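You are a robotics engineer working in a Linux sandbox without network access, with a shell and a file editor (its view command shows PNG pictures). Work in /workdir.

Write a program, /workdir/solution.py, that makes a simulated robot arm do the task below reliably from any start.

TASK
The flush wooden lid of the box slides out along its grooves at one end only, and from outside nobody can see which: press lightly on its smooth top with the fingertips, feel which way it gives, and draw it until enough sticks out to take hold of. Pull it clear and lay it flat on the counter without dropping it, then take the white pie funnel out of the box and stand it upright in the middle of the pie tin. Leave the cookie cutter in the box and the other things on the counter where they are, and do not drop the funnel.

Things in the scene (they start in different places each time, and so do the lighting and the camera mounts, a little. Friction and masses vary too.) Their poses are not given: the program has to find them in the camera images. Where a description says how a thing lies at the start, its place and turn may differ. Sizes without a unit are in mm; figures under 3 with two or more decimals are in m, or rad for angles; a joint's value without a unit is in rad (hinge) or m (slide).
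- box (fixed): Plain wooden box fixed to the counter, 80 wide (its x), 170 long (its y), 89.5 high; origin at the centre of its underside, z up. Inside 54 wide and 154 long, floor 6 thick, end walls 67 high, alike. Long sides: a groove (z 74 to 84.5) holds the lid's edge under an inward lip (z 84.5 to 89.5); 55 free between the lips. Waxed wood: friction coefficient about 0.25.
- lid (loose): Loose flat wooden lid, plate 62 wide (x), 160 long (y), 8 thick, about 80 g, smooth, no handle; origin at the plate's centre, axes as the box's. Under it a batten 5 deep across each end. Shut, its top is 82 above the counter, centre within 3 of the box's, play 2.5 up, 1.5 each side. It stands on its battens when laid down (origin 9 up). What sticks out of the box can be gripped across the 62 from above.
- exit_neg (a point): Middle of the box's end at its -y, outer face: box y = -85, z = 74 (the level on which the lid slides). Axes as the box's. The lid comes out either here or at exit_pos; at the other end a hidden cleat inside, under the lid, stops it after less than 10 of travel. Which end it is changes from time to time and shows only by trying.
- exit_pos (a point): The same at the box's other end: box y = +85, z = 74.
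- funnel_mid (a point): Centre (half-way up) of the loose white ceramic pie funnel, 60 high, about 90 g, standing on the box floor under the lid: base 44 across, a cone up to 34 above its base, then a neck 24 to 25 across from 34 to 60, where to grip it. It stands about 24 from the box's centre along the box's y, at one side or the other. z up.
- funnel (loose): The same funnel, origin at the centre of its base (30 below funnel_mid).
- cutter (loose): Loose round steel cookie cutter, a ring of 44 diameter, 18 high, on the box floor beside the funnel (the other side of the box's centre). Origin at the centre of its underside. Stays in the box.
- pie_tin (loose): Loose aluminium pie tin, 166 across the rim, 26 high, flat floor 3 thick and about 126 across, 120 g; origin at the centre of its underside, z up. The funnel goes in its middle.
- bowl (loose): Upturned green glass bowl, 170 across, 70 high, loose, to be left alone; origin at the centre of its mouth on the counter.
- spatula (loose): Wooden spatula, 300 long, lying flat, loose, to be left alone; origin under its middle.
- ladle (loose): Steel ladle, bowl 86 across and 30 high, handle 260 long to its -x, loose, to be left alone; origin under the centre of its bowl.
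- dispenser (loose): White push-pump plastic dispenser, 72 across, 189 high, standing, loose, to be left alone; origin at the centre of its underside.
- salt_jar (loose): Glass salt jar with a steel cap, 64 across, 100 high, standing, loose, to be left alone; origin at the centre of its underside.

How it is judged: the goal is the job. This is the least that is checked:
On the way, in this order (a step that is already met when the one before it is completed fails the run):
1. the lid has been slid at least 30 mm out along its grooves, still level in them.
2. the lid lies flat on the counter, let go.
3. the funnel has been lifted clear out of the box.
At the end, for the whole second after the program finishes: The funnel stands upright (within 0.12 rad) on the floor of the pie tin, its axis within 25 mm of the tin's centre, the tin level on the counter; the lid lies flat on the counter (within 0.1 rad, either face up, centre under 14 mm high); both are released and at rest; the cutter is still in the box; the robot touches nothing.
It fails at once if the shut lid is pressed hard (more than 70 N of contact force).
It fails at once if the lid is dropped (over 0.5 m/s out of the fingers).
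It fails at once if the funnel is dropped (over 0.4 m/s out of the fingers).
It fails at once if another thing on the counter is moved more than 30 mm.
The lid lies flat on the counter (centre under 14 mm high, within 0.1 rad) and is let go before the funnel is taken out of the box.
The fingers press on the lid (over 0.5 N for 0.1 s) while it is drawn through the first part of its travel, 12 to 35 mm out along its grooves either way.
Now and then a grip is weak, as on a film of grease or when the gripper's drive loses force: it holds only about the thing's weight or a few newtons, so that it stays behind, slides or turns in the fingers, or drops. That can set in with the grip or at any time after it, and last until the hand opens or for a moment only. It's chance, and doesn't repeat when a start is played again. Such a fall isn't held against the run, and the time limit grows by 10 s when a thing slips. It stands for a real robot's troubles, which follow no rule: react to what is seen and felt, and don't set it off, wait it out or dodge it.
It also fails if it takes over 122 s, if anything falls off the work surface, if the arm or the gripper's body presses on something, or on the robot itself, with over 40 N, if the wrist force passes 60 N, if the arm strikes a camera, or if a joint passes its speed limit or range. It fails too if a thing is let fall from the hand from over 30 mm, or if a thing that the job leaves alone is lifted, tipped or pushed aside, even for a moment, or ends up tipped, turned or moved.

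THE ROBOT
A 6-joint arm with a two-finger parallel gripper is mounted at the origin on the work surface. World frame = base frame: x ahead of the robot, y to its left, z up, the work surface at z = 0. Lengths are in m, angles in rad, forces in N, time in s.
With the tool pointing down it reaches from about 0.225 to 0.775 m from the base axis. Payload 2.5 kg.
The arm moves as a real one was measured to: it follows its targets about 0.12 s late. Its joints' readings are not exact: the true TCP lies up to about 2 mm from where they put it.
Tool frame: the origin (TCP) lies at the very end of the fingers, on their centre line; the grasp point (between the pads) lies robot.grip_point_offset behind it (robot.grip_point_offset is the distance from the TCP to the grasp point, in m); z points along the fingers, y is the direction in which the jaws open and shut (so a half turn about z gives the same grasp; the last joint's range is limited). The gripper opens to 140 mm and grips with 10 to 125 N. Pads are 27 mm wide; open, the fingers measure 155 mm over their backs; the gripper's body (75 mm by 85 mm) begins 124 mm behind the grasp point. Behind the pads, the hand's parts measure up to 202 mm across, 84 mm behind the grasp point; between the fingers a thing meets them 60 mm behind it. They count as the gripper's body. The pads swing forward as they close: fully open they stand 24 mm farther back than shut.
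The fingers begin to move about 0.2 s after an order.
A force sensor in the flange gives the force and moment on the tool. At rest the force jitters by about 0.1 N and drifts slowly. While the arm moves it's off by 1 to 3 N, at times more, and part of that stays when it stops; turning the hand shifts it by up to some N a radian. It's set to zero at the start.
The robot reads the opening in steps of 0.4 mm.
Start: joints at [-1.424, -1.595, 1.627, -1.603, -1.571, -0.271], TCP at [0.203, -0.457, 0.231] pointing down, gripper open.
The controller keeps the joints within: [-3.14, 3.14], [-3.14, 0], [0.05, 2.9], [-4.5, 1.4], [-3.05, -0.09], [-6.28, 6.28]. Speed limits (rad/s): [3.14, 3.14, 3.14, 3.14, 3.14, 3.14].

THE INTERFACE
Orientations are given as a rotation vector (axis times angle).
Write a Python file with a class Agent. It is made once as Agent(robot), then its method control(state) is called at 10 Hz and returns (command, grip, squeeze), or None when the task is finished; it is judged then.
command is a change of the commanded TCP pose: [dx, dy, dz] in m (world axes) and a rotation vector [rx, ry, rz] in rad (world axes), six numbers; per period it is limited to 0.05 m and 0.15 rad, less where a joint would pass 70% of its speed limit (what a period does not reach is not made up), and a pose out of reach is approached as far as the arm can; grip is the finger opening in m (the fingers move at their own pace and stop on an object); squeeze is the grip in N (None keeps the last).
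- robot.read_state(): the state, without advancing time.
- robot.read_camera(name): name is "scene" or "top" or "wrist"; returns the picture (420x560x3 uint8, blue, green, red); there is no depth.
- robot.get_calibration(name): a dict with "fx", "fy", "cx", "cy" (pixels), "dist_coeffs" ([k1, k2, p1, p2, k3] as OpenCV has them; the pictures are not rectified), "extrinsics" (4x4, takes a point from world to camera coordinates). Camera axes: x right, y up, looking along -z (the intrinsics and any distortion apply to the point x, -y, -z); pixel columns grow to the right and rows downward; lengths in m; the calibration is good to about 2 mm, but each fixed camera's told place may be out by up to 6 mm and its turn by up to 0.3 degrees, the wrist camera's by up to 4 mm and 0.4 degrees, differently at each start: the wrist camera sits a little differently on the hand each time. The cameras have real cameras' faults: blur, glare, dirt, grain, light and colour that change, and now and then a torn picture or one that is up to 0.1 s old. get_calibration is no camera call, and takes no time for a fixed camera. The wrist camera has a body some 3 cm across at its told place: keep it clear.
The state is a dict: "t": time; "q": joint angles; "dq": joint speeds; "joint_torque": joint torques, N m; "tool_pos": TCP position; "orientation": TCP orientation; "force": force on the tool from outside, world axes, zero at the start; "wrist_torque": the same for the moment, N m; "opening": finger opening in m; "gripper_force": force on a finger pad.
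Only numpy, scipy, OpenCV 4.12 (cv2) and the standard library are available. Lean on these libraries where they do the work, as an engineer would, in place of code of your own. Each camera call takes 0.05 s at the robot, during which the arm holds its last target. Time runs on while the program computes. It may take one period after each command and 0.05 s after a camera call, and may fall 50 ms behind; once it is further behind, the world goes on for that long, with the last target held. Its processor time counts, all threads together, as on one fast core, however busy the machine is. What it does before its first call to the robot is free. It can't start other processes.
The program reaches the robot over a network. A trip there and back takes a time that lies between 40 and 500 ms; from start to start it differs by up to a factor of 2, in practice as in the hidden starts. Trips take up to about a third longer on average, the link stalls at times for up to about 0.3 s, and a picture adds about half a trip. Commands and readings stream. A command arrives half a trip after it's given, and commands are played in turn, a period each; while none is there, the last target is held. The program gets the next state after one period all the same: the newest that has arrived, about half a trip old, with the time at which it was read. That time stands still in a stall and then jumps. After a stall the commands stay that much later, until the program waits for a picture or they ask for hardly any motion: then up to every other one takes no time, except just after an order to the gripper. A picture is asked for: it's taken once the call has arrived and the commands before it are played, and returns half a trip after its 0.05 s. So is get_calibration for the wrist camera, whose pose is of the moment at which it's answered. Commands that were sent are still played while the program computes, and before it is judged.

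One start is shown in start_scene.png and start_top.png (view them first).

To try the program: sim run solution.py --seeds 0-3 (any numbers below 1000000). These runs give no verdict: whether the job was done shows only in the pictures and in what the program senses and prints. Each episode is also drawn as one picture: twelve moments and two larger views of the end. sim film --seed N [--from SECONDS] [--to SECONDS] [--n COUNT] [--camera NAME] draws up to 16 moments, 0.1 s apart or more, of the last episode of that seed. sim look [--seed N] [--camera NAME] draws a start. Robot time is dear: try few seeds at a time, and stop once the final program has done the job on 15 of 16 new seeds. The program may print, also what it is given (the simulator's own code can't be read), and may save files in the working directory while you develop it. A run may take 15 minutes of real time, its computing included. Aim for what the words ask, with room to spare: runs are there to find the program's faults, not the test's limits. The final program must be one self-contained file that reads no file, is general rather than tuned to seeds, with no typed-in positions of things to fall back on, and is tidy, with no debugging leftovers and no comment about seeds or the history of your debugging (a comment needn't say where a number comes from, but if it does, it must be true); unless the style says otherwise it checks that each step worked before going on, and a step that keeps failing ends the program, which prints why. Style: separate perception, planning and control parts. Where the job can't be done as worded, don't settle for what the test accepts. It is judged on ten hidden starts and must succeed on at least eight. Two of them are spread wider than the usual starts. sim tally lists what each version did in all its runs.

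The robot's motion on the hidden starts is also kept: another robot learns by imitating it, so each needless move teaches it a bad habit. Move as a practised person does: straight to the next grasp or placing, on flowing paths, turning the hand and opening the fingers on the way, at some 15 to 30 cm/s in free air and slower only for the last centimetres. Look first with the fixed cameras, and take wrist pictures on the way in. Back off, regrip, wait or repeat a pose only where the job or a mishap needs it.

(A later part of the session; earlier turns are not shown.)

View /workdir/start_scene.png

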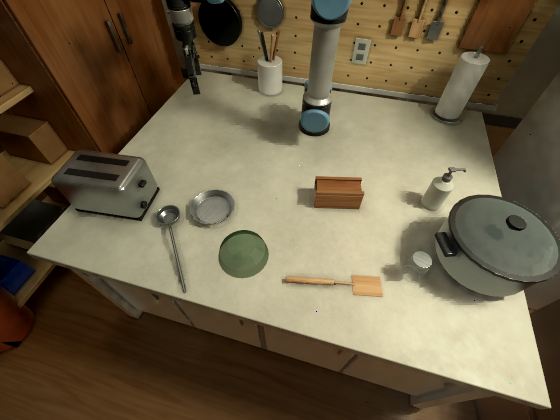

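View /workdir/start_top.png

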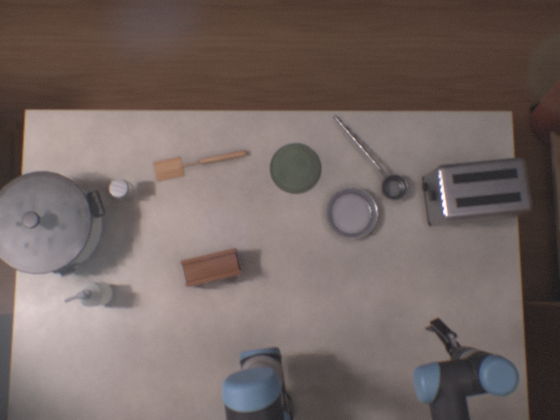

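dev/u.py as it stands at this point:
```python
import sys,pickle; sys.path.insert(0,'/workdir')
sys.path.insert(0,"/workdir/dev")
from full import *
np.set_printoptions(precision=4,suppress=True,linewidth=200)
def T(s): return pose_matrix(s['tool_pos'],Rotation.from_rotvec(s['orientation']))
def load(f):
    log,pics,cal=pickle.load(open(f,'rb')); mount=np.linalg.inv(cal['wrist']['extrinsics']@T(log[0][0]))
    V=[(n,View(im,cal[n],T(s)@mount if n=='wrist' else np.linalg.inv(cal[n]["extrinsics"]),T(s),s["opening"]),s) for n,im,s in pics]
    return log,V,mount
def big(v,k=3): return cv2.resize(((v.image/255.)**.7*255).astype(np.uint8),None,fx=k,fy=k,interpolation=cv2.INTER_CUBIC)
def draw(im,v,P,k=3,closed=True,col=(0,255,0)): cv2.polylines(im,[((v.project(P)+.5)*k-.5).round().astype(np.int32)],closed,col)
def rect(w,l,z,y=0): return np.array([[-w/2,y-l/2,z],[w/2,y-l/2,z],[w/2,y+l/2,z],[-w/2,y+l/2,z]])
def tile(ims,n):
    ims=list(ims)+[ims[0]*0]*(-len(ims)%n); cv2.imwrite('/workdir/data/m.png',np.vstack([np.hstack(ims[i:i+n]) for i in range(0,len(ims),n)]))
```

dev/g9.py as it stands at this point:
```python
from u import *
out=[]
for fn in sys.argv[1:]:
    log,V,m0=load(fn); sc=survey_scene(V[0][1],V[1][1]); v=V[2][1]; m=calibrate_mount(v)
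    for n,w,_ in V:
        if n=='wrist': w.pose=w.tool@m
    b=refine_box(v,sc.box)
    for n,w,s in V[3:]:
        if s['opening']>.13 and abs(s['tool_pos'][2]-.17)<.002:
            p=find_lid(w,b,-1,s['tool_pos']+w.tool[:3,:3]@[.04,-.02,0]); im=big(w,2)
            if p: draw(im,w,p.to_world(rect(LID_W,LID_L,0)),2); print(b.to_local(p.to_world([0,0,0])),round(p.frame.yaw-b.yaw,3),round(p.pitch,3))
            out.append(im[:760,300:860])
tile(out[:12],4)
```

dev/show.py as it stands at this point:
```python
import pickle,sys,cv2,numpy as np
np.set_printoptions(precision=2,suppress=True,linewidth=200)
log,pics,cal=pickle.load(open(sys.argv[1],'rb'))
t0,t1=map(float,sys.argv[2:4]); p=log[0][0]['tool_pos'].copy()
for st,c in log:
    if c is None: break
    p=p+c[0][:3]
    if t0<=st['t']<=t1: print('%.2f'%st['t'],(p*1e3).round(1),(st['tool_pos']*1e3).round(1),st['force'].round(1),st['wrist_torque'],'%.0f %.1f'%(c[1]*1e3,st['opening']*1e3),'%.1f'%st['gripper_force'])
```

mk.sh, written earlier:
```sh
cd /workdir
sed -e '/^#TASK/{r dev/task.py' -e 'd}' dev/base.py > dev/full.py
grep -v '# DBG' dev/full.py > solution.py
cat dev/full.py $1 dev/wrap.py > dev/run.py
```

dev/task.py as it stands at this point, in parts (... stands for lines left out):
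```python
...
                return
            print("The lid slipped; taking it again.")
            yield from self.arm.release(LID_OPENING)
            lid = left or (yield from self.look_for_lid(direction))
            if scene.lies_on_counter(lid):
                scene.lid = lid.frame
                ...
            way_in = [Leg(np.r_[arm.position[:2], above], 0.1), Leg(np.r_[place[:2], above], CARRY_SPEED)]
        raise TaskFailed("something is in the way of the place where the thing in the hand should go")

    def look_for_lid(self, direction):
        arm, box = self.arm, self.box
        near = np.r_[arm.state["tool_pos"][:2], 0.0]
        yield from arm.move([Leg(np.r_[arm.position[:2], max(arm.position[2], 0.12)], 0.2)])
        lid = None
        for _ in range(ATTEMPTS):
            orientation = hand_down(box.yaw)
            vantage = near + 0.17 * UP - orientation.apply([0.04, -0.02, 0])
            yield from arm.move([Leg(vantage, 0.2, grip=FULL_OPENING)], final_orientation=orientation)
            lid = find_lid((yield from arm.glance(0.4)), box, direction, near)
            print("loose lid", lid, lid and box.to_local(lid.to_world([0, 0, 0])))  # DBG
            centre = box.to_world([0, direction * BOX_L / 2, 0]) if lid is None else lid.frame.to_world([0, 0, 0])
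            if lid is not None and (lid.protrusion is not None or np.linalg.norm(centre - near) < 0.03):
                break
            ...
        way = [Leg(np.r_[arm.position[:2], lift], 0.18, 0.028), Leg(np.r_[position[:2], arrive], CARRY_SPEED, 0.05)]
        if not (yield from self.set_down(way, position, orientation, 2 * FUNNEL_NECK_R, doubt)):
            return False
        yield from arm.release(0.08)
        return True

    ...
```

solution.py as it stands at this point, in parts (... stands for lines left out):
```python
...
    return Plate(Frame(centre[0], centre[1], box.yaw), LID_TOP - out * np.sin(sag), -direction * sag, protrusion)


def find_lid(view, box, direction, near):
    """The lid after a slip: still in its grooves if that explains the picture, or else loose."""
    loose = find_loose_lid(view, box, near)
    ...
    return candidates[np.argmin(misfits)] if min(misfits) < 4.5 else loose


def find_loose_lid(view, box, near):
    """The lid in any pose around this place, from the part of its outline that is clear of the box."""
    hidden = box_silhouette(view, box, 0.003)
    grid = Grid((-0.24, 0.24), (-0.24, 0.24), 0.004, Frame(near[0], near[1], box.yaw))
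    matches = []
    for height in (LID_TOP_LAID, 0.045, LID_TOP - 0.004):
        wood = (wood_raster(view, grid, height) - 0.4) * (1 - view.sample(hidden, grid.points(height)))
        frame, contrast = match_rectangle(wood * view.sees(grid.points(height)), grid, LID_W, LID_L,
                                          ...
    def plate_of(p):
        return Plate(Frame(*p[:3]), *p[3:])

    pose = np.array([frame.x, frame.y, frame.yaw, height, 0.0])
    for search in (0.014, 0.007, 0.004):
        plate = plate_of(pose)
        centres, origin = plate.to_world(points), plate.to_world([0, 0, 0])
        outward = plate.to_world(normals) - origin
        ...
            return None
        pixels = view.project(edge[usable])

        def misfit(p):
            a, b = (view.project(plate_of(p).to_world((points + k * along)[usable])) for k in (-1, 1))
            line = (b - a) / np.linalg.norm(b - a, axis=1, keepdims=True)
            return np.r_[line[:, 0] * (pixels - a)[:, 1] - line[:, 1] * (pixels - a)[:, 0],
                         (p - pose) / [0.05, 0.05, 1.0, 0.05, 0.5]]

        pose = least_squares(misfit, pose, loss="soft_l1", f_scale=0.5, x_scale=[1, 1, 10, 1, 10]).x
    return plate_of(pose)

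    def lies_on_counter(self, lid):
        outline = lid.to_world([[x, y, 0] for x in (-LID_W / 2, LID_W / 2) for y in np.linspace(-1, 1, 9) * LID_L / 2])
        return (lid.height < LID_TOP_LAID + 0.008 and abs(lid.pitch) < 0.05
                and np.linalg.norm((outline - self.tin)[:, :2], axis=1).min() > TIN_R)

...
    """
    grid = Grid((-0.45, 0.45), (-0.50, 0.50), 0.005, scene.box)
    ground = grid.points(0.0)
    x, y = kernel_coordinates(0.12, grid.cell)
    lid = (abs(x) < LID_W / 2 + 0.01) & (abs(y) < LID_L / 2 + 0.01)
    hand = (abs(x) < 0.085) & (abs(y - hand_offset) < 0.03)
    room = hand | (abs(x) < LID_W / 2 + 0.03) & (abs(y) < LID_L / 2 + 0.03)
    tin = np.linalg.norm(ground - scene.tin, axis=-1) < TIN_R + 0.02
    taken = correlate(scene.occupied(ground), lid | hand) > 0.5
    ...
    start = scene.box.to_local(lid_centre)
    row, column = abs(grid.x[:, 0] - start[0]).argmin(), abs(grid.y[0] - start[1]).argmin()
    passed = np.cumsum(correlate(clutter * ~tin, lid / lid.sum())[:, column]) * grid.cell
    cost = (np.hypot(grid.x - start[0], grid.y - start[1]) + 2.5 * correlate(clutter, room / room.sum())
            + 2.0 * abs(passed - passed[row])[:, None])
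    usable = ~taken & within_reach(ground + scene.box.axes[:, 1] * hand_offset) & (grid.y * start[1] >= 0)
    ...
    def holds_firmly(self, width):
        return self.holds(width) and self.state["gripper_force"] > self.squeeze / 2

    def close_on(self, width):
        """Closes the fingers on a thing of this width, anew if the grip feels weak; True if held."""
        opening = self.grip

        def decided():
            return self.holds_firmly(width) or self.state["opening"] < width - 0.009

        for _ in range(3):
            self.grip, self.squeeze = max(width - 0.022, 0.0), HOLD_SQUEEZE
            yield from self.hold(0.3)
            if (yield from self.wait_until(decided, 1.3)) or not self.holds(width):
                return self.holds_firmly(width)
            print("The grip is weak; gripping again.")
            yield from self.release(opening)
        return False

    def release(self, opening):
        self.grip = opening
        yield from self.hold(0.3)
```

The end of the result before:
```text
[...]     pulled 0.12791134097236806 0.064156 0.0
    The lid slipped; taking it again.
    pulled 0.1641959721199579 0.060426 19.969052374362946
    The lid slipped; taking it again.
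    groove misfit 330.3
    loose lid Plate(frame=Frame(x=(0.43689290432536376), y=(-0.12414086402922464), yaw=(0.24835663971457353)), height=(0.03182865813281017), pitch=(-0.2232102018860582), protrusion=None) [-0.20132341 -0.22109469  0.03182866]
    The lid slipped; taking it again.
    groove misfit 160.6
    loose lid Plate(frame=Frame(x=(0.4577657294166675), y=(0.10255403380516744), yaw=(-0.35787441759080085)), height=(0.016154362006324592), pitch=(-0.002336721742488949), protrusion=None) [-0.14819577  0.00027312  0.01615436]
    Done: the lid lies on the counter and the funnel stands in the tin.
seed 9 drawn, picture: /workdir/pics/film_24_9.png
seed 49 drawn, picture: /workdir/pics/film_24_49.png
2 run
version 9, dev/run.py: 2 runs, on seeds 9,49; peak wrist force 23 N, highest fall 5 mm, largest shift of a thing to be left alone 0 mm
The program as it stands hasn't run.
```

```bash
cd /workdir; python3 - <<'E'
s=open('dev/base.py').read()
def rep(a,b):
    global s
    assert a in s,a
    s=s.replace(a,b)
a=s.index('def find_lid('); b=s.index('def find_loose_lid')
s=s[:a]+'''def find_lid_in_grooves(view, box, direction):
    """The lid, if its front end and both sides show where they would with it in the grooves."""
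    wood = view.warmth()
    outlines = [([[x, direction * LID_L / 2, 0] for x in np.linspace(-0.025, 0.025, 8)], [0, direction, 0])]
    outlines += [([[side * LID_W / 2, direction * y, 0] for y in np.linspace(0.045, 0.075, 8)], [side, 0, 0])
                 for side in (-1, 1)]
    points, normals = np.array([p for p, _ in outlines]), np.array([[n] for _, n in outlines])
    best = (None, 0.0)
    for protrusion in np.arange(0.04, LID_L - 0.006, 0.001):
        lid = lid_in_grooves(box, direction, protrusion)
        inside, outside = (np.median(view.sample(wood, lid.to_world(points + k * 0.003 * normals)), axis=1)
                           for k in (-1, 1))
        if view.sees(lid.to_world(points)).mean() > 0.7 and inside.min() > 10:
            contrast = (inside - outside) / inside.max()
            if contrast.min() > 0.35 and contrast.sum() > best[1]:
                best = (lid, contrast.sum())
    print("groove", best[1])  # DBG
    return best[0]


'''+s[b:]
rep("""                         (p - pose) / [0.05, 0.05, 1.0, 0.05, 0.5]]
""","""                         (p - pose) / [0.05, 0.05, 1.0, 0.05, 0.5],
                         3 * [(p[3] - abs(np.sin(p[4])) * LID_L / 2 - LID_TOP_LAID) / 0.001]]
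""")
rep("        def misfit(p):\n","        def misfit(p):\n            \"\"\"Pixels off the outline, the step taken, and the lower end's lift off the counter.\"\"\"\n")
rep("(LID_TOP_LAID, 0.045, LID_TOP - 0.004)","(LID_TOP_LAID, 0.04)")
rep("frame.yaw, height, 0.0])","frame.yaw, height, 0.001])")
rep("lid.height < LID_TOP_LAID + 0.008 and abs(lid.pitch) < 0.05","lid.height < LID_TOP_LAID + 0.006 and abs(lid.pitch) < 0.06")
open('dev/base.py','w').write(s)
s=open('dev/task.py').read()
rep("""            lid = find_lid((yield from arm.glance(0.4)), box, direction, near)
""","""            view = yield from arm.glance(0.4)
            lid = find_lid_in_grooves(view, box, direction) or find_loose_lid(view, box, near)
""")
rep("""    def look_for_lid(self, direction):
        arm, box = self.arm, self.box
        near = np.r_[arm.state["tool_pos"][:2], 0.0]
""","""    def look_for_lid(self, direction, at_exit):
        arm, box = self.arm, self.box
        beyond_exit = box.to_world([0, direction * (BOX_L / 2 + 0.05), 0])
        near = beyond_exit if at_exit else np.r_[arm.state["tool_pos"][:2], 0.0]
""")
rep("box.to_world([0, direction * BOX_L / 2, 0]) if lid is None","beyond_exit if lid is None")
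rep("self.look_for_lid(direction))","self.look_for_lid(direction, offset is None and lid.protrusion is not None))")
open('dev/task.py','w').write(s)
E
sh dev/mk.sh; cat > dev/g9.py <<'E'
from u import *
out=[]
for fn,d in zip(sys.argv[1::2],map(int,sys.argv[2::2])):
    log,V,m0=load(fn); sc=survey_scene(V[0][1],V[1][1]); v=V[2][1]; m=calibrate_mount(v)
    for n,w,_ in V:
        if n=='wrist': w.pose=w.tool@m
    b=refine_box(v,sc.box)
    for n,w,s in V[3:]:
        if s['opening']>.13 and abs(s['tool_pos'][2]-.17)<.002:
            p=find_lid_in_grooves(w,b,d) or find_loose_lid(w,b,s['tool_pos']+w.tool[:3,:3]@[.04,-.02,0]); im=big(w,1)
            if p: draw(im,w,p.to_world(rect(LID_W,LID_L,0)),1); print(b.to_local(p.to_world([0,0,0])),round(p.frame.yaw-b.yaw,3),round(p.pitch,3),p.protrusion)
            out.append(im)
tile(out[:16],4)
E
python3 dev/g9.py data/r_661746.pkl -1 data/r_742616.pkl 1 data/r_392416.pkl -1
```

View /workdir/data/m.png

```text
survey 0.642 0.15 0.06 0.79 [ 0.461 -0.431  0.   ] 0.64
groove 2.4092712
[ 0.     -0.1436  0.0748] 0.0 0.122 0.1390000000000001
groove 0.0
[-0.2431 -0.4405  0.0138] 0.211 0.009 None
groove 0.0
[-0.148  -0.0009  0.0166] -0.499 0.044 None
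survey 0.61 0.122 0.13 0.78 [ 0.476 -0.265  0.   ] 0.67
groove 2.687616
[0.     0.098  0.0815] 0.0 -0.037 0.09300000000000005
groove 0.0
[-0.0703  0.155   0.018 ] -1.581 0.063 None
groove 2.778137
[-0.      0.097   0.0816] 0.0 -0.037 0.09200000000000005
groove 0.0
[-0.2014 -0.2207  0.0315] 0.106 -0.232 None
groove 0.0
[-0.1485 -0.0001  0.0154] -0.503 0.029 None
survey 0.572 0.128 -0.11 0.78 [ 0.566 -0.349  0.   ] 0.64
groove 2.4127905
[-0.     -0.1199  0.08  ] 0.0 0.056 0.11500000000000007
groove 2.717728
[-0.     -0.118   0.0802] 0.0 0.053 0.11300000000000007
groove 2.6207635
[ 0.     -0.149   0.0706] 0.0 0.176 0.1450000000000001
groove 2.6875458
[-0.     -0.1473  0.0724] 0.0 0.153 0.1430000000000001
groove 2.582287
[ 0.     -0.149   0.0706] 0.0 0.176 0.1450000000000001
groove 2.6136496
[-0.     -0.1473  0.0724] 0.0 0.153 0.1430000000000001
```

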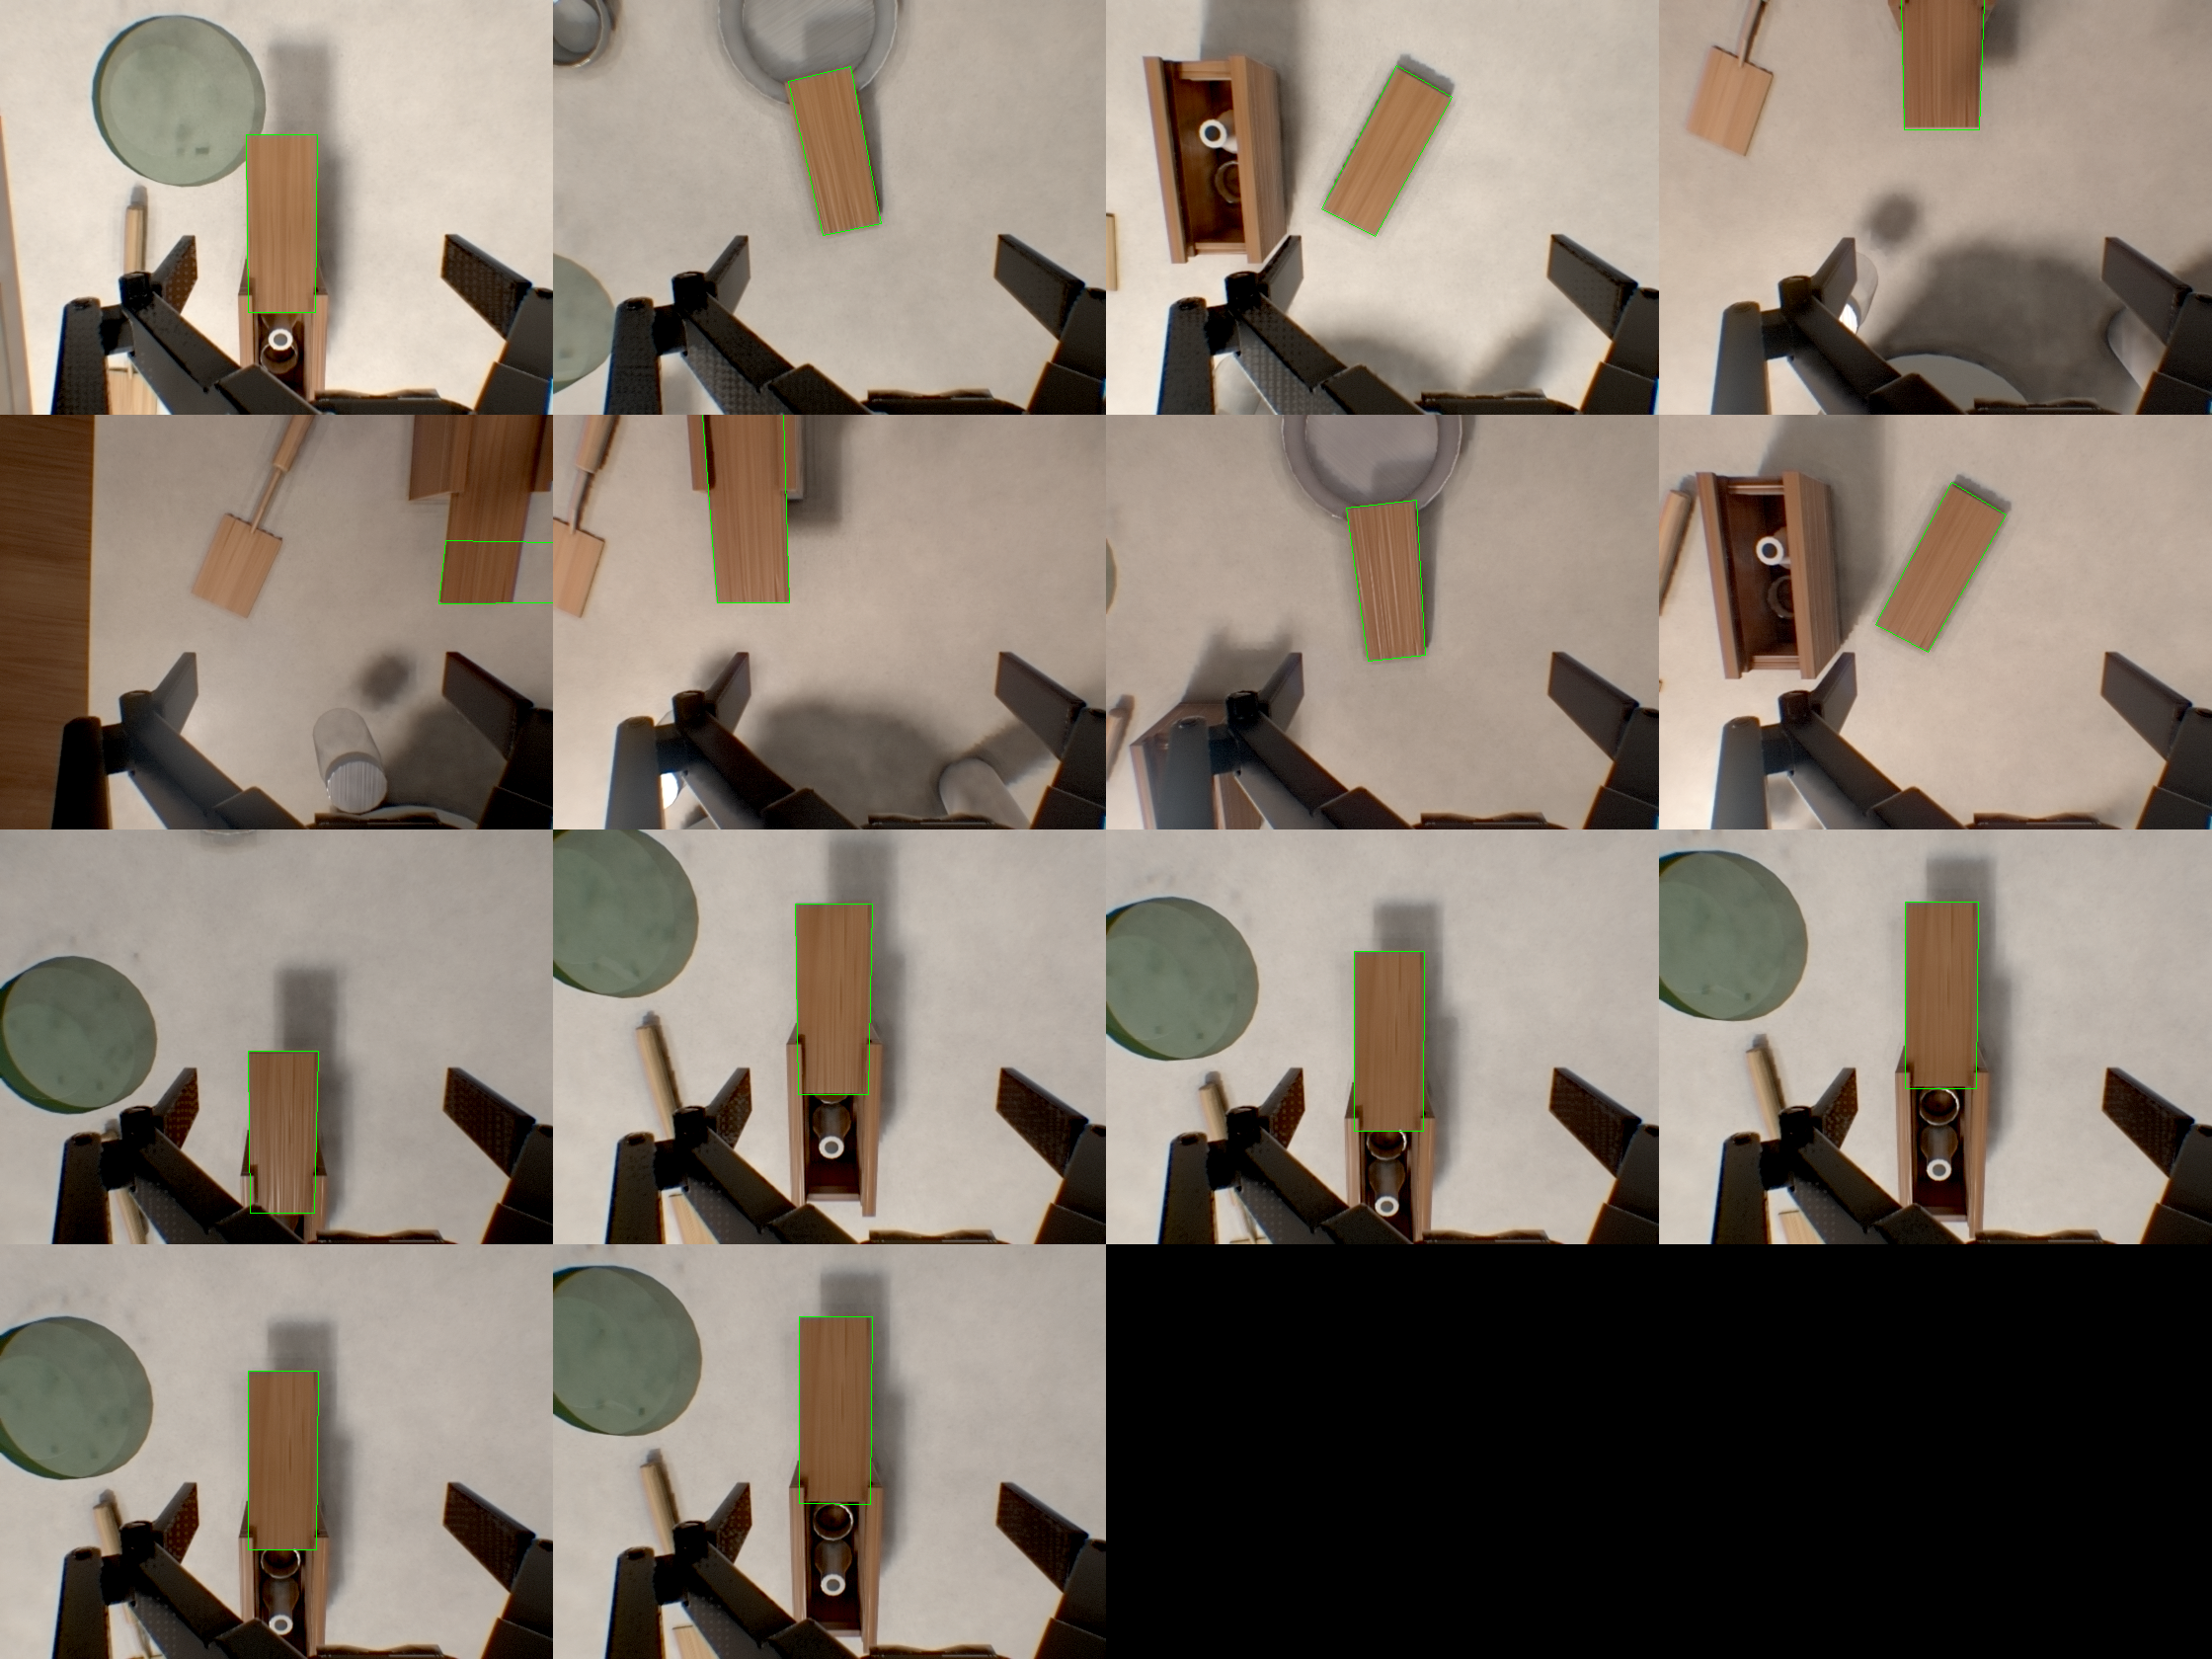

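```bash
cd /workdir; python3 - <<'E'
s=open('dev/base.py').read()
def rep(a,b):
    global s
    assert a in s,a
    s=s.replace(a,b)
rep("    for search in (0.014, 0.007, 0.004):\n","    for search, grounding in ((0.014, 0.0), (0.007, 0.0), (0.004, 1000.0)):\n")
rep("3 * [(p[3] - abs(np.sin(p[4])) * LID_L / 2 - LID_TOP_LAID) / 0.001]]","3 * [grounding * (p[3] - abs(np.sin(p[4])) * LID_L / 2 - LID_TOP_LAID)]]")
rep("frame.yaw, height, 0.001])","frame.yaw, height, 0.0])")
rep("    room = hand | (abs(x)","    room = (np.hypot(x, y - hand_offset) < 0.09) | (abs(x)")
rep("x, y = kernel_coordinates(0.12, grid.cell)\n    lid =","x, y = kernel_coordinates(0.14, grid.cell)\n    lid =")
rep("+ 2.5 * correlate(clutter, room","+ 3.0 * correlate(clutter, room")
a=s.index('    def close_on'); b=s.index('    def release')
s=s[:a]+'''    def close_on(self, width):
        """Closes the fingers on a thing of this width, anew if the grip feels weak; True if held."""
        opening = self.grip
        for _ in range(3):
            self.grip, self.squeeze = max(width - 0.022, 0.0), HOLD_SQUEEZE
            yield from self.hold(0.3)
            yield from self.wait_until(lambda: self.state["opening"] < width + 0.012, 2.0)
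            touched = self.state["t"]
            yield from self.wait_until(lambda: self.holds_firmly(width) or self.state["t"] > touched + 0.35, 1.0)
            if self.holds_firmly(width) or not self.holds(width):
                break
            print("The grip is weak; gripping again.")
            yield from self.release(opening)
            yield from self.wait_until(lambda: not self.holds(width), 1.5)
        return self.holds_firmly(width)

'''+s[b:]
open('dev/base.py','w').write(s)
E
sed -i 's/arm.release(0.08)/arm.release(FUNNEL_OPENING + 0.012)/' dev/task.py; sh dev/mk.sh; python3 dev/g9.py data/r_661746.pkl -1 data/r_742616.pkl 1 | grep None;  sim run dev/run.py --seeds 200-207 | sed 's/np.float64//g' | grep -v drawn; sim tally | tail -2
```

```text
[-0.2433 -0.4383  0.0311] 0.217 -0.229 None
[-0.147   0.0006  0.0201] -0.492 -0.087 None
[-0.0702  0.155   0.0181] -1.581 0.064 None
[-0.2013 -0.221   0.0306] 0.104 -0.22 None
[-0.1484 -0.0002  0.0155] -0.504 0.03 None
seed 200: ran (32.38 s, 0.43 s of it while the program computed)
  peaks (forces smoothed over 0.04 s; joint_speed as a share of its limit): {'wrist_N': 12.37, 'joint_speed': 0.34}
  printed:
    survey 0.504 -0.012 -0.17 0.86 [ 0.405 -0.317  0.   ] 0.72
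    /workdir/data/r_954923.pkl
    1.9:0.32/8 3.6:0.32/9 5.6:0.54/8 7.6:0.54/8 protrusion -1 0.0675
    jar [ 0.06  -0.264  0.   ] 0.22
    pulled 0.16648765643584995 0.060799 19.876424074172974
    spot [ 0.105      -0.21151234  0.        ] [ 0.58248568 -0.23020122  0.        ]
    set down True False 1.4 [-1.7  1.   9.7] 15.75
    in box [-0.001 -0.023  0.006] 0.44
    set down False True 38.0 [-0.3 -0.  -0.7] 21.5333
    The funnel slipped; looking for it.
    standing [ 0.50721807 -0.02652846  0.006     ] 0.68
    funnel Funnel(base=array([ 0.50721807, -0.02652846,  0.006     ]), heading=None) [0.09427059 0.28315672 0.006     ] 22.5167
    set down True False 0.2 [-1.6  0.6  3.6] 28.825
    tin moved by [-0.004 -0.008  0.   ] 0.61
    standing [ 0.41312102 -0.30885496  0.003     ] 0.77
    funnel Funnel(base=array([ 0.41312102, -0.30885496,  0.003     ]), heading=None) [0.00417354 0.00883022 0.003     ] 30.8583
    Done: the lid lies on the counter and the funnel stands in the tin.
seed 201: ran (29.66 s, 0.53 s of it while the program computed)
  peaks (forces smoothed over 0.04 s; joint_speed as a share of its limit): {'wrist_N': 9.05, 'joint_speed': 0.36}
  printed:
    survey 0.672 0.006 0.06 0.72 [ 0.496 -0.276  0.   ] 0.7
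    /workdir/data/r_290878.pkl
    2.7:0.26/6 4.5:0.25/6 6.2:0.47/6 8.5:0.47/6 protrusion -1 0.07
    jar [ 0.004 -0.33   0.   ] 0.33
    pulled 0.16547438893990168 0.060799 20.12682169675827
    spot [-0.125      -0.08952561  0.        ] [ 0.55483648 -0.09076024  0.        ]
    set down True False -0.2 [-0.2  1.3  4.6] 17.05
    in box [0.001 0.024 0.006] 0.74
    set down True False -0.2 [-2.1  0.3  5.3] 26.35
    tin moved by [-0.002 -0.002  0.   ] 0.59
    standing [ 0.50023781 -0.27701685  0.003     ] 1.03
    funnel Funnel(base=array([ 0.50023781, -0.27701685,  0.003     ]), heading=None) [0.00328922 0.00175946 0.003     ] 28.1917
    Done: the lid lies on the counter and the funnel stands in the tin.
seed 202: ran (31.47 s, 0.47 s of it while the program computed)
  peaks (forces smoothed over 0.04 s; joint_speed as a share of its limit): {'wrist_N': 10.49, 'joint_speed': 0.28}
  printed:
    survey 0.564 0.088 0.07 0.85 [ 0.47  -0.411  0.   ] 0.63
    /workdir/data/r_193405.pkl
    1.6:0.26/8 3.3:0.48/7 5.0:0.48/8 protrusion -1 0.067
    jar [ 0.066 -0.212  0.   ] 0.2
    pulled 0.1664586018023586 0.060799 20.15111804008484
    spot [-0.115     -0.2525414  0.       ] [ 0.47666046 -0.17046066  0.        ]
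    set down True False 0.0 [-0.2  0.4  3.3] 17.3
    in box [8.48979208e-18 2.50000000e-02 6.00000000e-03] 0.79
    set down True False 0.3 [-1.7 -0.1  4.5] 27.8333
    tin moved by [1.11022302e-16 4.00000000e-03 0.00000000e+00] 0.48
    standing [ 0.47161529 -0.40688801  0.003     ] 0.75
    funnel Funnel(base=array([ 0.47161529, -0.40688801,  0.003     ]), heading=None) [ 0.0001652  -0.00418128  0.003     ] 29.9333
    Done: the lid lies on the counter and the funnel stands in the tin.
seed 203: ran (27.54 s, 0.39 s of it while the program computed)
  peaks (forces smoothed over 0.04 s; joint_speed as a share of its limit): {'wrist_N': 15.14, 'joint_speed': 0.33}
  printed:
    survey 0.537 0.148 -0.11 0.88 [ 0.469 -0.24   0.   ] 0.68
    /workdir/data/r_176866.pkl
    2.5:0.52/9 4.4:0.52/9 protrusion -1 0.0655
    jar [ 0.054 -0.294  0.   ] 0.21
    pulled 0.16547934814351134 0.060799 20.096502900123596
    spot [-0.14       -0.20952065  0.        ] [ 0.37616864 -0.04707141  0.        ]
    set down True False -0.1 [-1.3  1.3  2.7] 15.475
    in box [ 0.002 -0.021  0.006] 0.54
    set down True False 0.7 [0.7 0.3 3.2] 24.2667
    tin moved by [1.11022302e-16 1.38777878e-16 0.00000000e+00] 0.57
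    standing [ 0.47218786 -0.24400173  0.003     ] 0.94
    funnel Funnel(base=array([ 0.47218786, -0.24400173,  0.003     ]), heading=None) [-0.00087559  0.00097033  0.003     ] 26.1333
    Done: the lid lies on the counter and the funnel stands in the tin.
seed 204: ran (28.56 s, 0.23 s of it while the program computed)
  peaks (forces smoothed over 0.04 s; joint_speed as a share of its limit): {'wrist_N': 12.18, 'joint_speed': 0.5}
  printed:
    survey 0.512 0.098 -0.13 0.81 [ 0.423 -0.423  0.   ] 0.66
    /workdir/data/r_320525.pkl
    1.1:0.31/9 2.9:0.31/9 5.1:0.31/9 6.8:0.31/9 8.6:0.31/9 10.9:0.30/9 13.1:0.31/9 protrusion 1 0.0665
    jar [-0.106  0.258  0.   ] 0.18
    pulled 0.16545694851063647 0.060799 20.223263204097748
    spot [4.09687012e-16 2.08543051e-01 0.00000000e+00] [0.53590735 0.3139407  0.        ]
    set down True False 0.4 [-1.3 -0.6  5.1] 15.3583
    in box [-0.001 -0.025  0.006] 0.83
    set down True False 0.4 [-0.5  1.1  4.7] 25.2
    tin moved by [-0.002 -0.002  0.   ] 0.6
    standing [ 0.42046945 -0.41438393  0.003     ] 1.14
    funnel Funnel(base=array([ 0.42046945, -0.41438393,  0.003     ]), heading=None) [0.00216726 0.00177762 0.003     ] 27.1
    Done: the lid lies on the counter and the funnel stands in the tin.
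seed 205: ran (27.8 s, 0.23 s of it while the program computed)
  peaks (forces smoothed over 0.04 s; joint_speed as a share of its limit): {'wrist_N': 11.92, 'joint_speed': 0.51}
  printed:
    survey 0.53 0.012 -0.15 0.88 [ 0.44  -0.248  0.   ] 0.68
    /workdir/data/r_881274.pkl
    2.5:0.30/9 4.0:0.30/9 6.5:0.30/9 8.5:0.31/9 10.3:0.30/9 12.3:0.30/9 protrusion 1 0.0665
    jar [0.018 0.26  0.   ] 0.22
    pulled 0.1654899901450434 0.060799 20.04846900701523
    spot [3.66181328e-16 2.08510010e-01 0.00000000e+00] [0.56219086 0.2161279  0.        ]
    set down True False 0.3 [-2.1 -1.3  4.5] 15.425
    in box [-2.44868321e-17 -2.40000000e-02  6.00000000e-03] 0.34
    set down True False 0.1 [-0.7  1.5  3.8] 24.375
    tin moved by [1.11022302e-16 6.00000000e-03 0.00000000e+00] 0.49
    standing [ 0.44271361 -0.25048373  0.003     ] 1.03
    funnel Funnel(base=array([ 0.44271361, -0.25048373,  0.003     ]), heading=None) [ 0.00118372 -0.00612651  0.003     ] 26.3417
    Done: the lid lies on the counter and the funnel stands in the tin.
seed 206: ran (31.16 s, 0.27 s of it while the program computed)
  peaks (forces smoothed over 0.04 s; joint_speed as a share of its limit): {'wrist_N': 15.49, 'joint_speed': 0.31}
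  printed:
    survey 0.574 0.09 -0.07 0.76 [ 0.483 -0.258  0.   ] 0.57
    /workdir/data/r_631182.pkl
    1.5:0.34/8 2.9:0.54/8 5.2:0.53/8 protrusion -1 0.0665
    jar [ 0.042 -0.31   0.   ] 0.18
    pulled 0.16548653737711622 0.060799 20.041192173957825
    spot [-0.195      -0.21351346  0.        ] [ 0.36631248 -0.10482701  0.        ]
    set down True False -0.2 [-0.9  1.5  6.3] 17.95
    in box [-0.001 -0.025  0.006] 0.73
    set down True False 0.1 [-0.6  0.4  3.9] 27.5833
    tin moved by [-0.004  0.002  0.   ] 0.59
    standing [ 0.48751948 -0.25609197  0.003     ] 1.05
    funnel Funnel(base=array([ 0.48751948, -0.25609197,  0.003     ]), heading=None) [ 0.00413478 -0.00209559  0.003     ] 29.5917
    Done: the lid lies on the counter and the funnel stands in the tin.
seed 207: ran (26.43 s, 0.53 s of it while the program computed)
  peaks (forces smoothed over 0.04 s; joint_speed as a share of its limit): {'wrist_N': 11.66, 'joint_speed': 0.52}
  printed:
    survey 0.466 0.092 0.04 0.68 [ 0.406 -0.284  0.   ] 0.59
    /workdir/data/r_088782.pkl
    2.6:0.27/9 4.3:0.27/9 6.3:0.27/9 8.3:0.27/9 10.3:0.27/9 12.5:0.26/9 protrusion 1 0.067
    jar [0.056 0.328 0.   ] 0.2
    pulled 0.1654583856854968 0.060799 20.135202705860138
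    spot [3.91408077e-16 2.07541614e-01 0.00000000e+00] [0.46231929 0.3017858  0.        ]
    set down True False 0.3 [-1.1 -1.1  3.7] 14.2333
    in box [-0.001 -0.023  0.006] 0.71
    set down True False 0.2 [-1.2  1.6  4.3] 23.15
    tin moved by [-0.002  0.008  0.   ] 0.53
    standing [ 0.4129918  -0.28167398  0.003     ] 1.04
    funnel Funnel(base=array([ 0.4129918 , -0.28167398,  0.003     ]), heading=None) [ 0.00120659 -0.00823513  0.003     ] 24.9667
    Done: the lid lies on the counter and the funnel stands in the tin.
8 run
version 10, dev/run.py: 8 runs, on seeds 200-207; peak wrist force 16 N, highest fall 0 mm, largest shift of a thing to be left alone 0 mm
The program as it stands hasn't run.
```

View /workdir/pics/film_26_200.png

```bash
cd /workdir; ls -t pics | head -3; python3 dev/show.py data/r_193405.pkl 0 31 | awk 'NR%2' | cut -c1-75; python3 - <<'E'
import sys; sys.path.insert(0,'dev')
from u import *
im=[]
for f in '954923 290878 193405 176866 320525 881274 631182 088782'.split():
    log,V,m=load(f'data/r_{f}.pkl'); im.append(V[-1][1].image[40:330,130:480])
tile(im,4)
E
```

View /workdir/data/m.png

```text
The path /workdir/pics/film_26_200.png does not exist. Please provide a valid path.
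```

```text
film_32_207.png
film_32_206.png
film_32_205.png
0.00 [ 206.9 -450.9  230.3] [ 202.9 -457.   231.2] [0. 0. 0.] [-0. -0. -0.]
1.90 [ 219.4 -432.   227.5] [ 202.9 -457.   231.2] [ 0.  -0.1 -0.1] [ 0. -0
2.09 [ 247.5 -389.6  221.2] [ 202.9 -457.   231.2] [-0.1  0.1  0. ] [ 0.   
2.30 [ 279.5 -341.3  214. ] [ 207.2 -450.5  230.1] [-0.8  1.1 -1.1] [-0.01 
2.49 [ 311.4 -293.   206.8] [ 220.2 -431.2  227.3] [-0.6 -0.3 -0.1] [-0.1  
2.70 [ 343.4 -244.7  199.6] [ 248.6 -388.8  221.1] [-0.1 -0.3  0.3] [-0.02 
2.88 [ 375.3 -196.5  192.4] [ 277.8 -344.9  214.6] [-0.7 -1.2 -0.5] [ 0.01 
3.09 [ 407.3 -148.2  185.2] [ 311.  -294.7  207. ] [-0.3  0.4 -0.1] [ 0.01 
3.30 [439.2 -99.9 178. ] [ 344.3 -244.5  199.5] [-0.1 -0.4 -1. ] [ 0.01 -0.
3.51 [471.2 -51.6 170.8] [ 377.5 -194.3  192. ] [-0.8  0.2  1.1] [ 0.   -0.
3.70 [503.1  -3.3 163.6] [ 408.1 -148.1  185.2] [ 0.5  0.4 -0. ] [ 0.   -0.
3.89 [534.6  44.3 156.5] [ 438.7 -101.8  178.4] [-1.1  0.9  0.3] [ 0.   -0.
4.10 [555.6  76.  151.8] [471.9 -51.6 170.9] [-0.4 -0.3 -0.3] [ 0.   -0.01 
4.30 [563.7  88.2 150. ] [503.9  -3.3 163.8] [-0.5 -0.4 -0.3] [ 0. -0. -0.]
4.50 [563.7  88.2 150. ] [534.5  43.2 156.8] [0.2 0.2 0.3] [ 0.06 -0.04 -0.
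4.70 [563.8  88.5 146.8] [554.5  74.2 152. ] [ 0.8  0.7 -0.4] [ 0.11 -0.07 
5.58 [564.3  90.  127.1] [563.7  88.3 150. ] [-0.1  0.5 -0.4] [ 0.02 -0.01 
5.77 [564.9  91.6 106.1] [563.7  88.3 150. ] [ 0.1  0.2 -0.3] [ 0.01 -0.   
5.97 [565.2  92.5  90.5] [564.   88.6 145.6] [0.7 0.5 0.8] [ 0.   -0.03 -0.
6.16 [565.2  92.5  84.6] [564.4  89.8 130. ] [ 0.2  0.6 -0. ] [ 0.01 -0.01 
6.36 [565.2  92.5  82.4] [564.9  91.4 109.3] [ 0.7  0.5 -0.5] [ 0.01 -0.   
6.58 [565.2  92.5  82.4] [565.   92.5  91.5] [-0.1  0.3 -0.1] [ 0.01 -0.   
6.78 [565.2  92.5  82.4] [565.1  92.5  85.1] [0.1 0.5 0.5] [ 0.    0.01 -0.
6.95 [565.2  92.5  81.7] [565.1  92.6  82.6] [-0.1  0.8  0. ] [ 0.01  0.   
7.16 [565.2  92.5  81.6] [565.2  92.5  82.5] [-0.7  0.5  1.5] [ 0.02  0.19 
7.38 [565.2  92.5  81.6] [565.2  92.6  82.5] [-0.9  0.7  2.2] [ 0.02  0.22 
7.58 [565.   94.5  81.6] [565.5  92.5  82.4] [-2.3  0.5  8.9] [ 0.07  0.81 
7.78 [564.6  98.5  81.6] [565.5  92.6  82.4] [-2.5  0.7  9.9] [ 0.07  0.89 
7.95 [564.1 102.5  81.6] [565.5  92.5  82.4] [-2.8  0.5  9.9] [ 0.08  0.89 
8.18 [563.7 106.5  81.6] [565.6  94.2  82.4] [-0.4 -1.6  7.2] [-0.61 -0.05 
8.37 [563.9 105.   81.6] [565.2  97.5  82.4] [-0.  -3.   6.7] [-1.1  -0.11 
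8.56 [565.5  89.5  81.6] [564.8 101.3  82.4] [ 0.9 -3.3  7.1] [-1.11 -0.11 
8.78 [567.1  73.8  81.6] [564.4 105.7  82.4] [ 0.5 -3.1  6.8] [-1.11 -0.12 
8.97 [568.7  58.1  81.6] [564.5 104.7  82.4] [-0.   3.1  8.2] [ 0.86  0.09 
9.18 [570.3  42.4  81.6] [565.9  90.9  82.3] [0.2 3.2 8. ] [0.77 0.08 0.  ]
9.36 [571.6  30.4  82.6] [567.4  76.5  82.3] [0.3 2.7 7.5] [0.76 0.08 0.  ]
9.56 [571.8  28.3  95.2] [569.   60.8  82.4] [-0.3  3.   7.9] [ 0.78  0.07 
9.78 [573.6  10.7  98.4] [570.8  43.8  82.4] [0.5 3.1 7.9] [0.77 0.06 0.  ]
9.97 [575.5  -8.  101. ] [571.3  32.   83.5] [-0.   0.2 -0.6] [-0.07  0.01 
10.18 [575.9 -11.4 101.5] [572.   27.5  93.8] [-0.2  1.8  0.1] [ 0.1   0.  
10.36 [575.9 -11.4 101.5] [573.4  13.5  97.9] [ 0.4  1.  -0.4] [ 0.03  0.  
11.21 [575.9 -11.6  90.3] [575.9 -11.4 101.5] [-0.2  1.  -0.6] [ 0.02 -0.01
11.40 [575.9 -11.8  73. ] [575.9 -11.4 101.5] [-0.2  1.1 -0.6] [ 0.01 -0.01
11.60 [575.9 -11.9  70. ] [575.9 -11.4 100.9] [-0.3  0.4  0.2] [ 0.02 -0.01
11.81 [575.9 -11.9  70. ] [576.  -11.6  90.1] [-0.1  0.6  0.4] [ 0.01  0.  
12.01 [575.9 -11.9  70. ] [575.8 -11.8  74.5] [ 0.7  0.4 -0.4] [0.01 0.01 0
12.21 [575.9 -11.9  70. ] [575.9 -11.8  70.2] [0.4 0.8 0.2] [ 0.   -0.01 -0
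12.42 [576.3 -15.4  70.1] [576.  -11.9  70.1] [-0.1  0.6  1.7] [0.06 0.15 0
12.60 [578.6 -37.3  70.3] [576.  -11.9  70.1] [-0.3  0.8  1.6] [0.07 0.16 0
12.81 [581.  -61.1  70.5] [576.  -11.9  70.1] [0.3 0.6 1.7] [0.06 0.15 0.01
13.00 [583.5 -84.9  70.8] [576.4 -16.1  70.2] [-0.1  2.   0.6] [ 0.24  0.04
13.21 [ 585.7 -106.8   71. ] [578.5 -36.7  70.2] [-0.5  1.5 -1.4] [-0.01 -0
13.40 [ 586.1 -110.4   71. ] [580.8 -59.4  70.4] [ 0.1  0.5 -1. ] [-0.02 -0
13.61 [ 583.  -112.1   71.4] [583.4 -84.2  70.7] [-0.2  1.5 -1.6] [-0.02 -0
14.51 [ 559.3 -125.1   74. ] [ 586.  -110.4   70.9] [ 0.2  0.3 -0.8] [-0.02
14.68 [ 521.5 -145.9   78.1] [ 586.  -110.4   70.9] [ 0.2  0.3 -0.8] [-0.02
14.91 [ 489.6 -163.3   77.4] [ 580.6 -113.3   71.5] [ 1.   0.6 -1.1] [ 0.02
15.11 [ 477.1 -170.2   56. ] [ 557.5 -126.2   74.1] [ 1.   0.8 -1. ] [ 0.02
15.31 [ 476.7 -170.5   26.3] [ 521.1 -146.4   78.2] [ 0.7  1.  -1.2] [-0.02
15.51 [ 476.7 -170.5   12.8] [ 491.1 -162.9   75.9] [-0.1 -0.6 -0.5] [-0.06
15.72 [ 476.7 -170.5    6.9] [ 478.3 -169.9   53.8] [-1.4  0.6 -1.2] [-0.06
15.90 [ 476.7 -170.5    1.6] [ 476.7 -170.4   28. ] [ 0.3  0.3 -1.8] [-0.02
16.11 [ 476.7 -170.5    1.6] [ 476.5 -170.4   13.3] [ 0.2  0.4 -1.2] [-0.02
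16.28 [ 476.7 -170.5    1.6] [ 476.6 -170.4    8. ] [ 0.2  0.5 -1.5] [-0.02
16.51 [ 476.7 -170.5    1.6] [ 476.5 -170.4    2.3] [ 0.3  0.2 -0.7] [-0.02
16.70 [ 476.7 -170.5    0.9] [ 476.6 -170.4    1.6] [ 0.1  0.6 -0.5] [-0.03
16.92 [ 476.7 -170.5    0.9] [ 476.6 -170.4    1.6] [ 0.1  0.6 -0.2] [-0.03
17.11 [ 476.7 -170.5    0.7] [ 476.6 -170.4    1.4] [-0.   0.6 -0.4] [-0.03
17.30 [ 476.7 -170.5    0.4] [ 476.7 -170.5    1.1] [-0.2  0.4  3.3] [0.08 
17.51 [ 476.7 -170.5    0.4] [ 476.8 -170.6    1.1] [-0.4  0.4  4. ] [0.1  
17.71 [ 476.7 -170.5   13.7] [ 476.9 -170.6    1. ] [-0.9  0.9  7.3] [0.24 
17.92 [ 476.7 -170.5   53.3] [ 477.  -170.7    1. ] [ 1.3 -0.   0.9] [-0.15
18.10 [ 476.7 -170.4  101.6] [ 476.6 -170.4    0.8] [-0.2  0.5 -0.6] [ 0.01
18.31 [ 479.3 -159.5  131.2] [ 476.5 -170.3   13.7] [-1.   0.9 -1.7] [ 0.01
18.50 [ 487.2 -127.3  140. ] [ 476.8 -170.5   48.6] [-0.4  1.  -1.3] [ 0.01
18.70 [498.8 -80.  140. ] [ 477.2 -170.3   95.4] [-1.1  1.8  0.4] [-0.04  0
18.92 [510.4 -32.6 140. ] [ 479.9 -158.9  129.2] [ 0.5 -0.3 -0.3] [-0.06  0
19.08 [521.9  14.8 140. ] [ 485.9 -134.1  138.6] [-1.8 -1.4 -0.1] [-0.09  0
19.31 [533.2  60.8 140. ] [498.3 -83.4 140. ] [-1.2  0.1 -0.1] [ 0.02  0.01
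19.50 [539.3  85.7 140. ] [509.4 -38.1 140. ] [-2.2 -1.1  0.1] [ 0.02 -0.  
19.70 [540.3  90.  140. ] [521.    9.3 140. ] [-2.9 -2.2  0.3] [ 0.01 -0.  
19.92 [541.7  91.7 138. ] [532.7  57.9 140. ] [-1.1 -0.4  0.3] [ 0.09 -0.02
20.73 [553.  105.6 122.6] [540.3  90.  140. ] [-1.6 -1.3 -0.6] [ 0.02  0.01
20.93 [562.4 117.1  99.8] [540.3  90.  140. ] [-1.7 -1.4 -0.6] [ 0.02  0.01
21.13 [562.6 117.4  77.4] [543.   93.1 136.6] [-0.9 -0.8  0.2] [-0.03  0.03
21.32 [562.6 117.4  55.3] [553.4 105.8 122. ] [-1.1 -0.9  0. ] [ 0.   -0.  
21.50 [562.6 117.4  43.4] [561.2 115.6 102.5] [-2.  -0.5 -0.1] [ 0.07 -0.06
21.74 [562.6 117.4  43.4] [562.6 117.4  76.5] [-1.9 -1.4  0.2] [ 0.01 -0.  
21.94 [562.6 117.4  43.4] [562.6 117.4  55.5] [-2.2 -0.4 -1. ] [ 0.01  0.01
22.12 [562.6 117.4  43.4] [562.5 117.4  44.6] [-0.4 -0.8 -0.4] [ 0.01  0.01
22.33 [562.6 117.4  47. ] [562.7 117.4  43.6] [-1.1 -0.7  1.2] [-0.01 -0.14
22.54 [562.6 117.4  74.2] [562.7 117.4  43.6] [-1.8 -0.1  1.9] [ 0.06  0.04
22.73 [562.6 117.4 110.2] [562.7 117.5  43.6] [-1.6 -0.5  2. ] [ 0.07  0.05
22.93 [562.5 117.  146. ] [562.3 117.4  48.2] [-1.  -0.6 -2.8] [ 0.02  0.02
23.12 [560.1 103.2 164.6] [562.5 117.4  72.2] [-0.9 -0.7 -1.8] [ 0.02  0.  
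23.22 [553.7  66.4 163.8] [562.7 117.4  88.1] [-1.3 -0.  -2.3] [ 0.02  0.01
23.53 [546.2  23.2 160.3] [562.6 116.2 143.7] [-2.1 -0.3 -1. ] [ 0.08 -0.01
23.74 [538.7 -20.  156.7] [560.9 107.4 161. ] [-1.7  0.9 -1.7] [ 0.21 -0.01
23.93 [531.2 -63.2 153.2] [556.4  80.5 164.5] [-1.5 -0.8 -1.8] [ 0.09 -0.  
24.13 [ 523.7 -106.4  149.6] [548.8  37.  161.3] [-1.7  0.1 -1. ] [ 0.02  0
24.32 [ 516.2 -149.6  146.1] [541.6  -4.4 157.9] [-0.9 -0.4 -1.8] [ 0.02  0
24.54 [ 508.7 -192.8  142.6] [533.5 -51.2 154.1] [-0.5 -1.5 -1.8] [ 0.02  0
24.73 [ 501.2 -235.9  139. ] [526.6 -90.7 150.9] [-1.3 -1.1 -1.1] [ 0.01  0
24.93 [ 493.6 -279.1  135.5] [ 518.8 -135.7  147.1] [-1.8 -1.1 -1.5] [ 0.01
25.12 [ 486.1 -322.3  131.9] [ 511.9 -175.2  143.8] [-1.6  0.5 -2. ] [ 0.02
25.33 [ 478.6 -365.4  128.1] [ 503.8 -222.   140.1] [-2.2  0.1 -0.9] [ 0.01
25.53 [ 473.1 -397.5  111.8] [ 496.3 -265.2  136.5] [-0.8  0.3 -0.8] [ 0.  
25.73 [ 471.5 -406.7   81.7] [ 488.8 -308.4  133. ] [-0.4 -0.8 -1.4] [ 0.01
25.93 [ 471.5 -406.7   56.1] [ 481.3 -351.5  129.3] [-1.1 -0.7 -1.2] [-0.03
26.13 [ 471.5 -406.7   49.4] [ 474.8 -388.3  117.7] [-1.9 -1.6 -0. ] [-0.14
26.32 [ 471.5 -406.7   43.4] [ 471.9 -404.4   92.5] [-0.9 -1.8 -0.5] [-0.09
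26.53 [ 471.5 -406.7   41. ] [ 471.4 -406.6   63.4] [-2.  -0.4 -2.3] [-0.  
26.74 [ 471.5 -406.7   41. ] [ 471.4 -406.6   51.1] [-1.5 -0.8 -1. ] [ 0.  
26.93 [ 471.5 -406.7   41. ] [ 471.4 -406.6   45.2] [-1.3 -0.4 -1.1] [ 0.  
27.13 [ 471.5 -406.7   40.5] [ 471.3 -406.6   41.2] [-1.4 -0.7 -0.8] [ 0.01
27.34 [ 471.5 -406.7   40.2] [ 471.4 -406.6   40.9] [-1.2 -0.9 -0.9] [-0.  
27.52 [ 471.5 -406.7   40.2] [ 471.4 -406.6   40.9] [-1.2 -0.7 -1. ] [ 0.  
27.73 [ 471.5 -406.7   40.1] [ 471.4 -406.7   40.8] [-1.4 -0.4  2.1] [ 0.14
27.94 [ 471.5 -406.7   40.1] [ 471.6 -406.9   40.7] [-2.1  0.   5. ] [ 0.28
28.12 [ 471.5 -406.7   43.1] [ 471.6 -406.9   40.7] [-1.9  0.1  5.4] [ 0.3 
28.32 [ 471.5 -406.7   66.7] [ 471.6 -406.9   40.7] [-1.9  0.3  6. ] [ 0.34
28.52 [ 471.5 -406.7  103.4] [ 471.6 -406.9   40.5] [-1.1 -0.9 -0.4] [ 0.01
28.73 [ 471.5 -406.7  127. ] [ 471.4 -406.6   41.6] [-0.9 -0.9 -1.2] [ 0.  
28.94 [ 471.5 -406.7  130. ] [ 471.3 -406.6   59.1] [-1.1 -1.4 -1.2] [ 0.01
29.13 [ 471.5 -406.7  130. ] [ 471.5 -406.8   91.6] [-1.4 -1.  -1.5] [ 0.01
```

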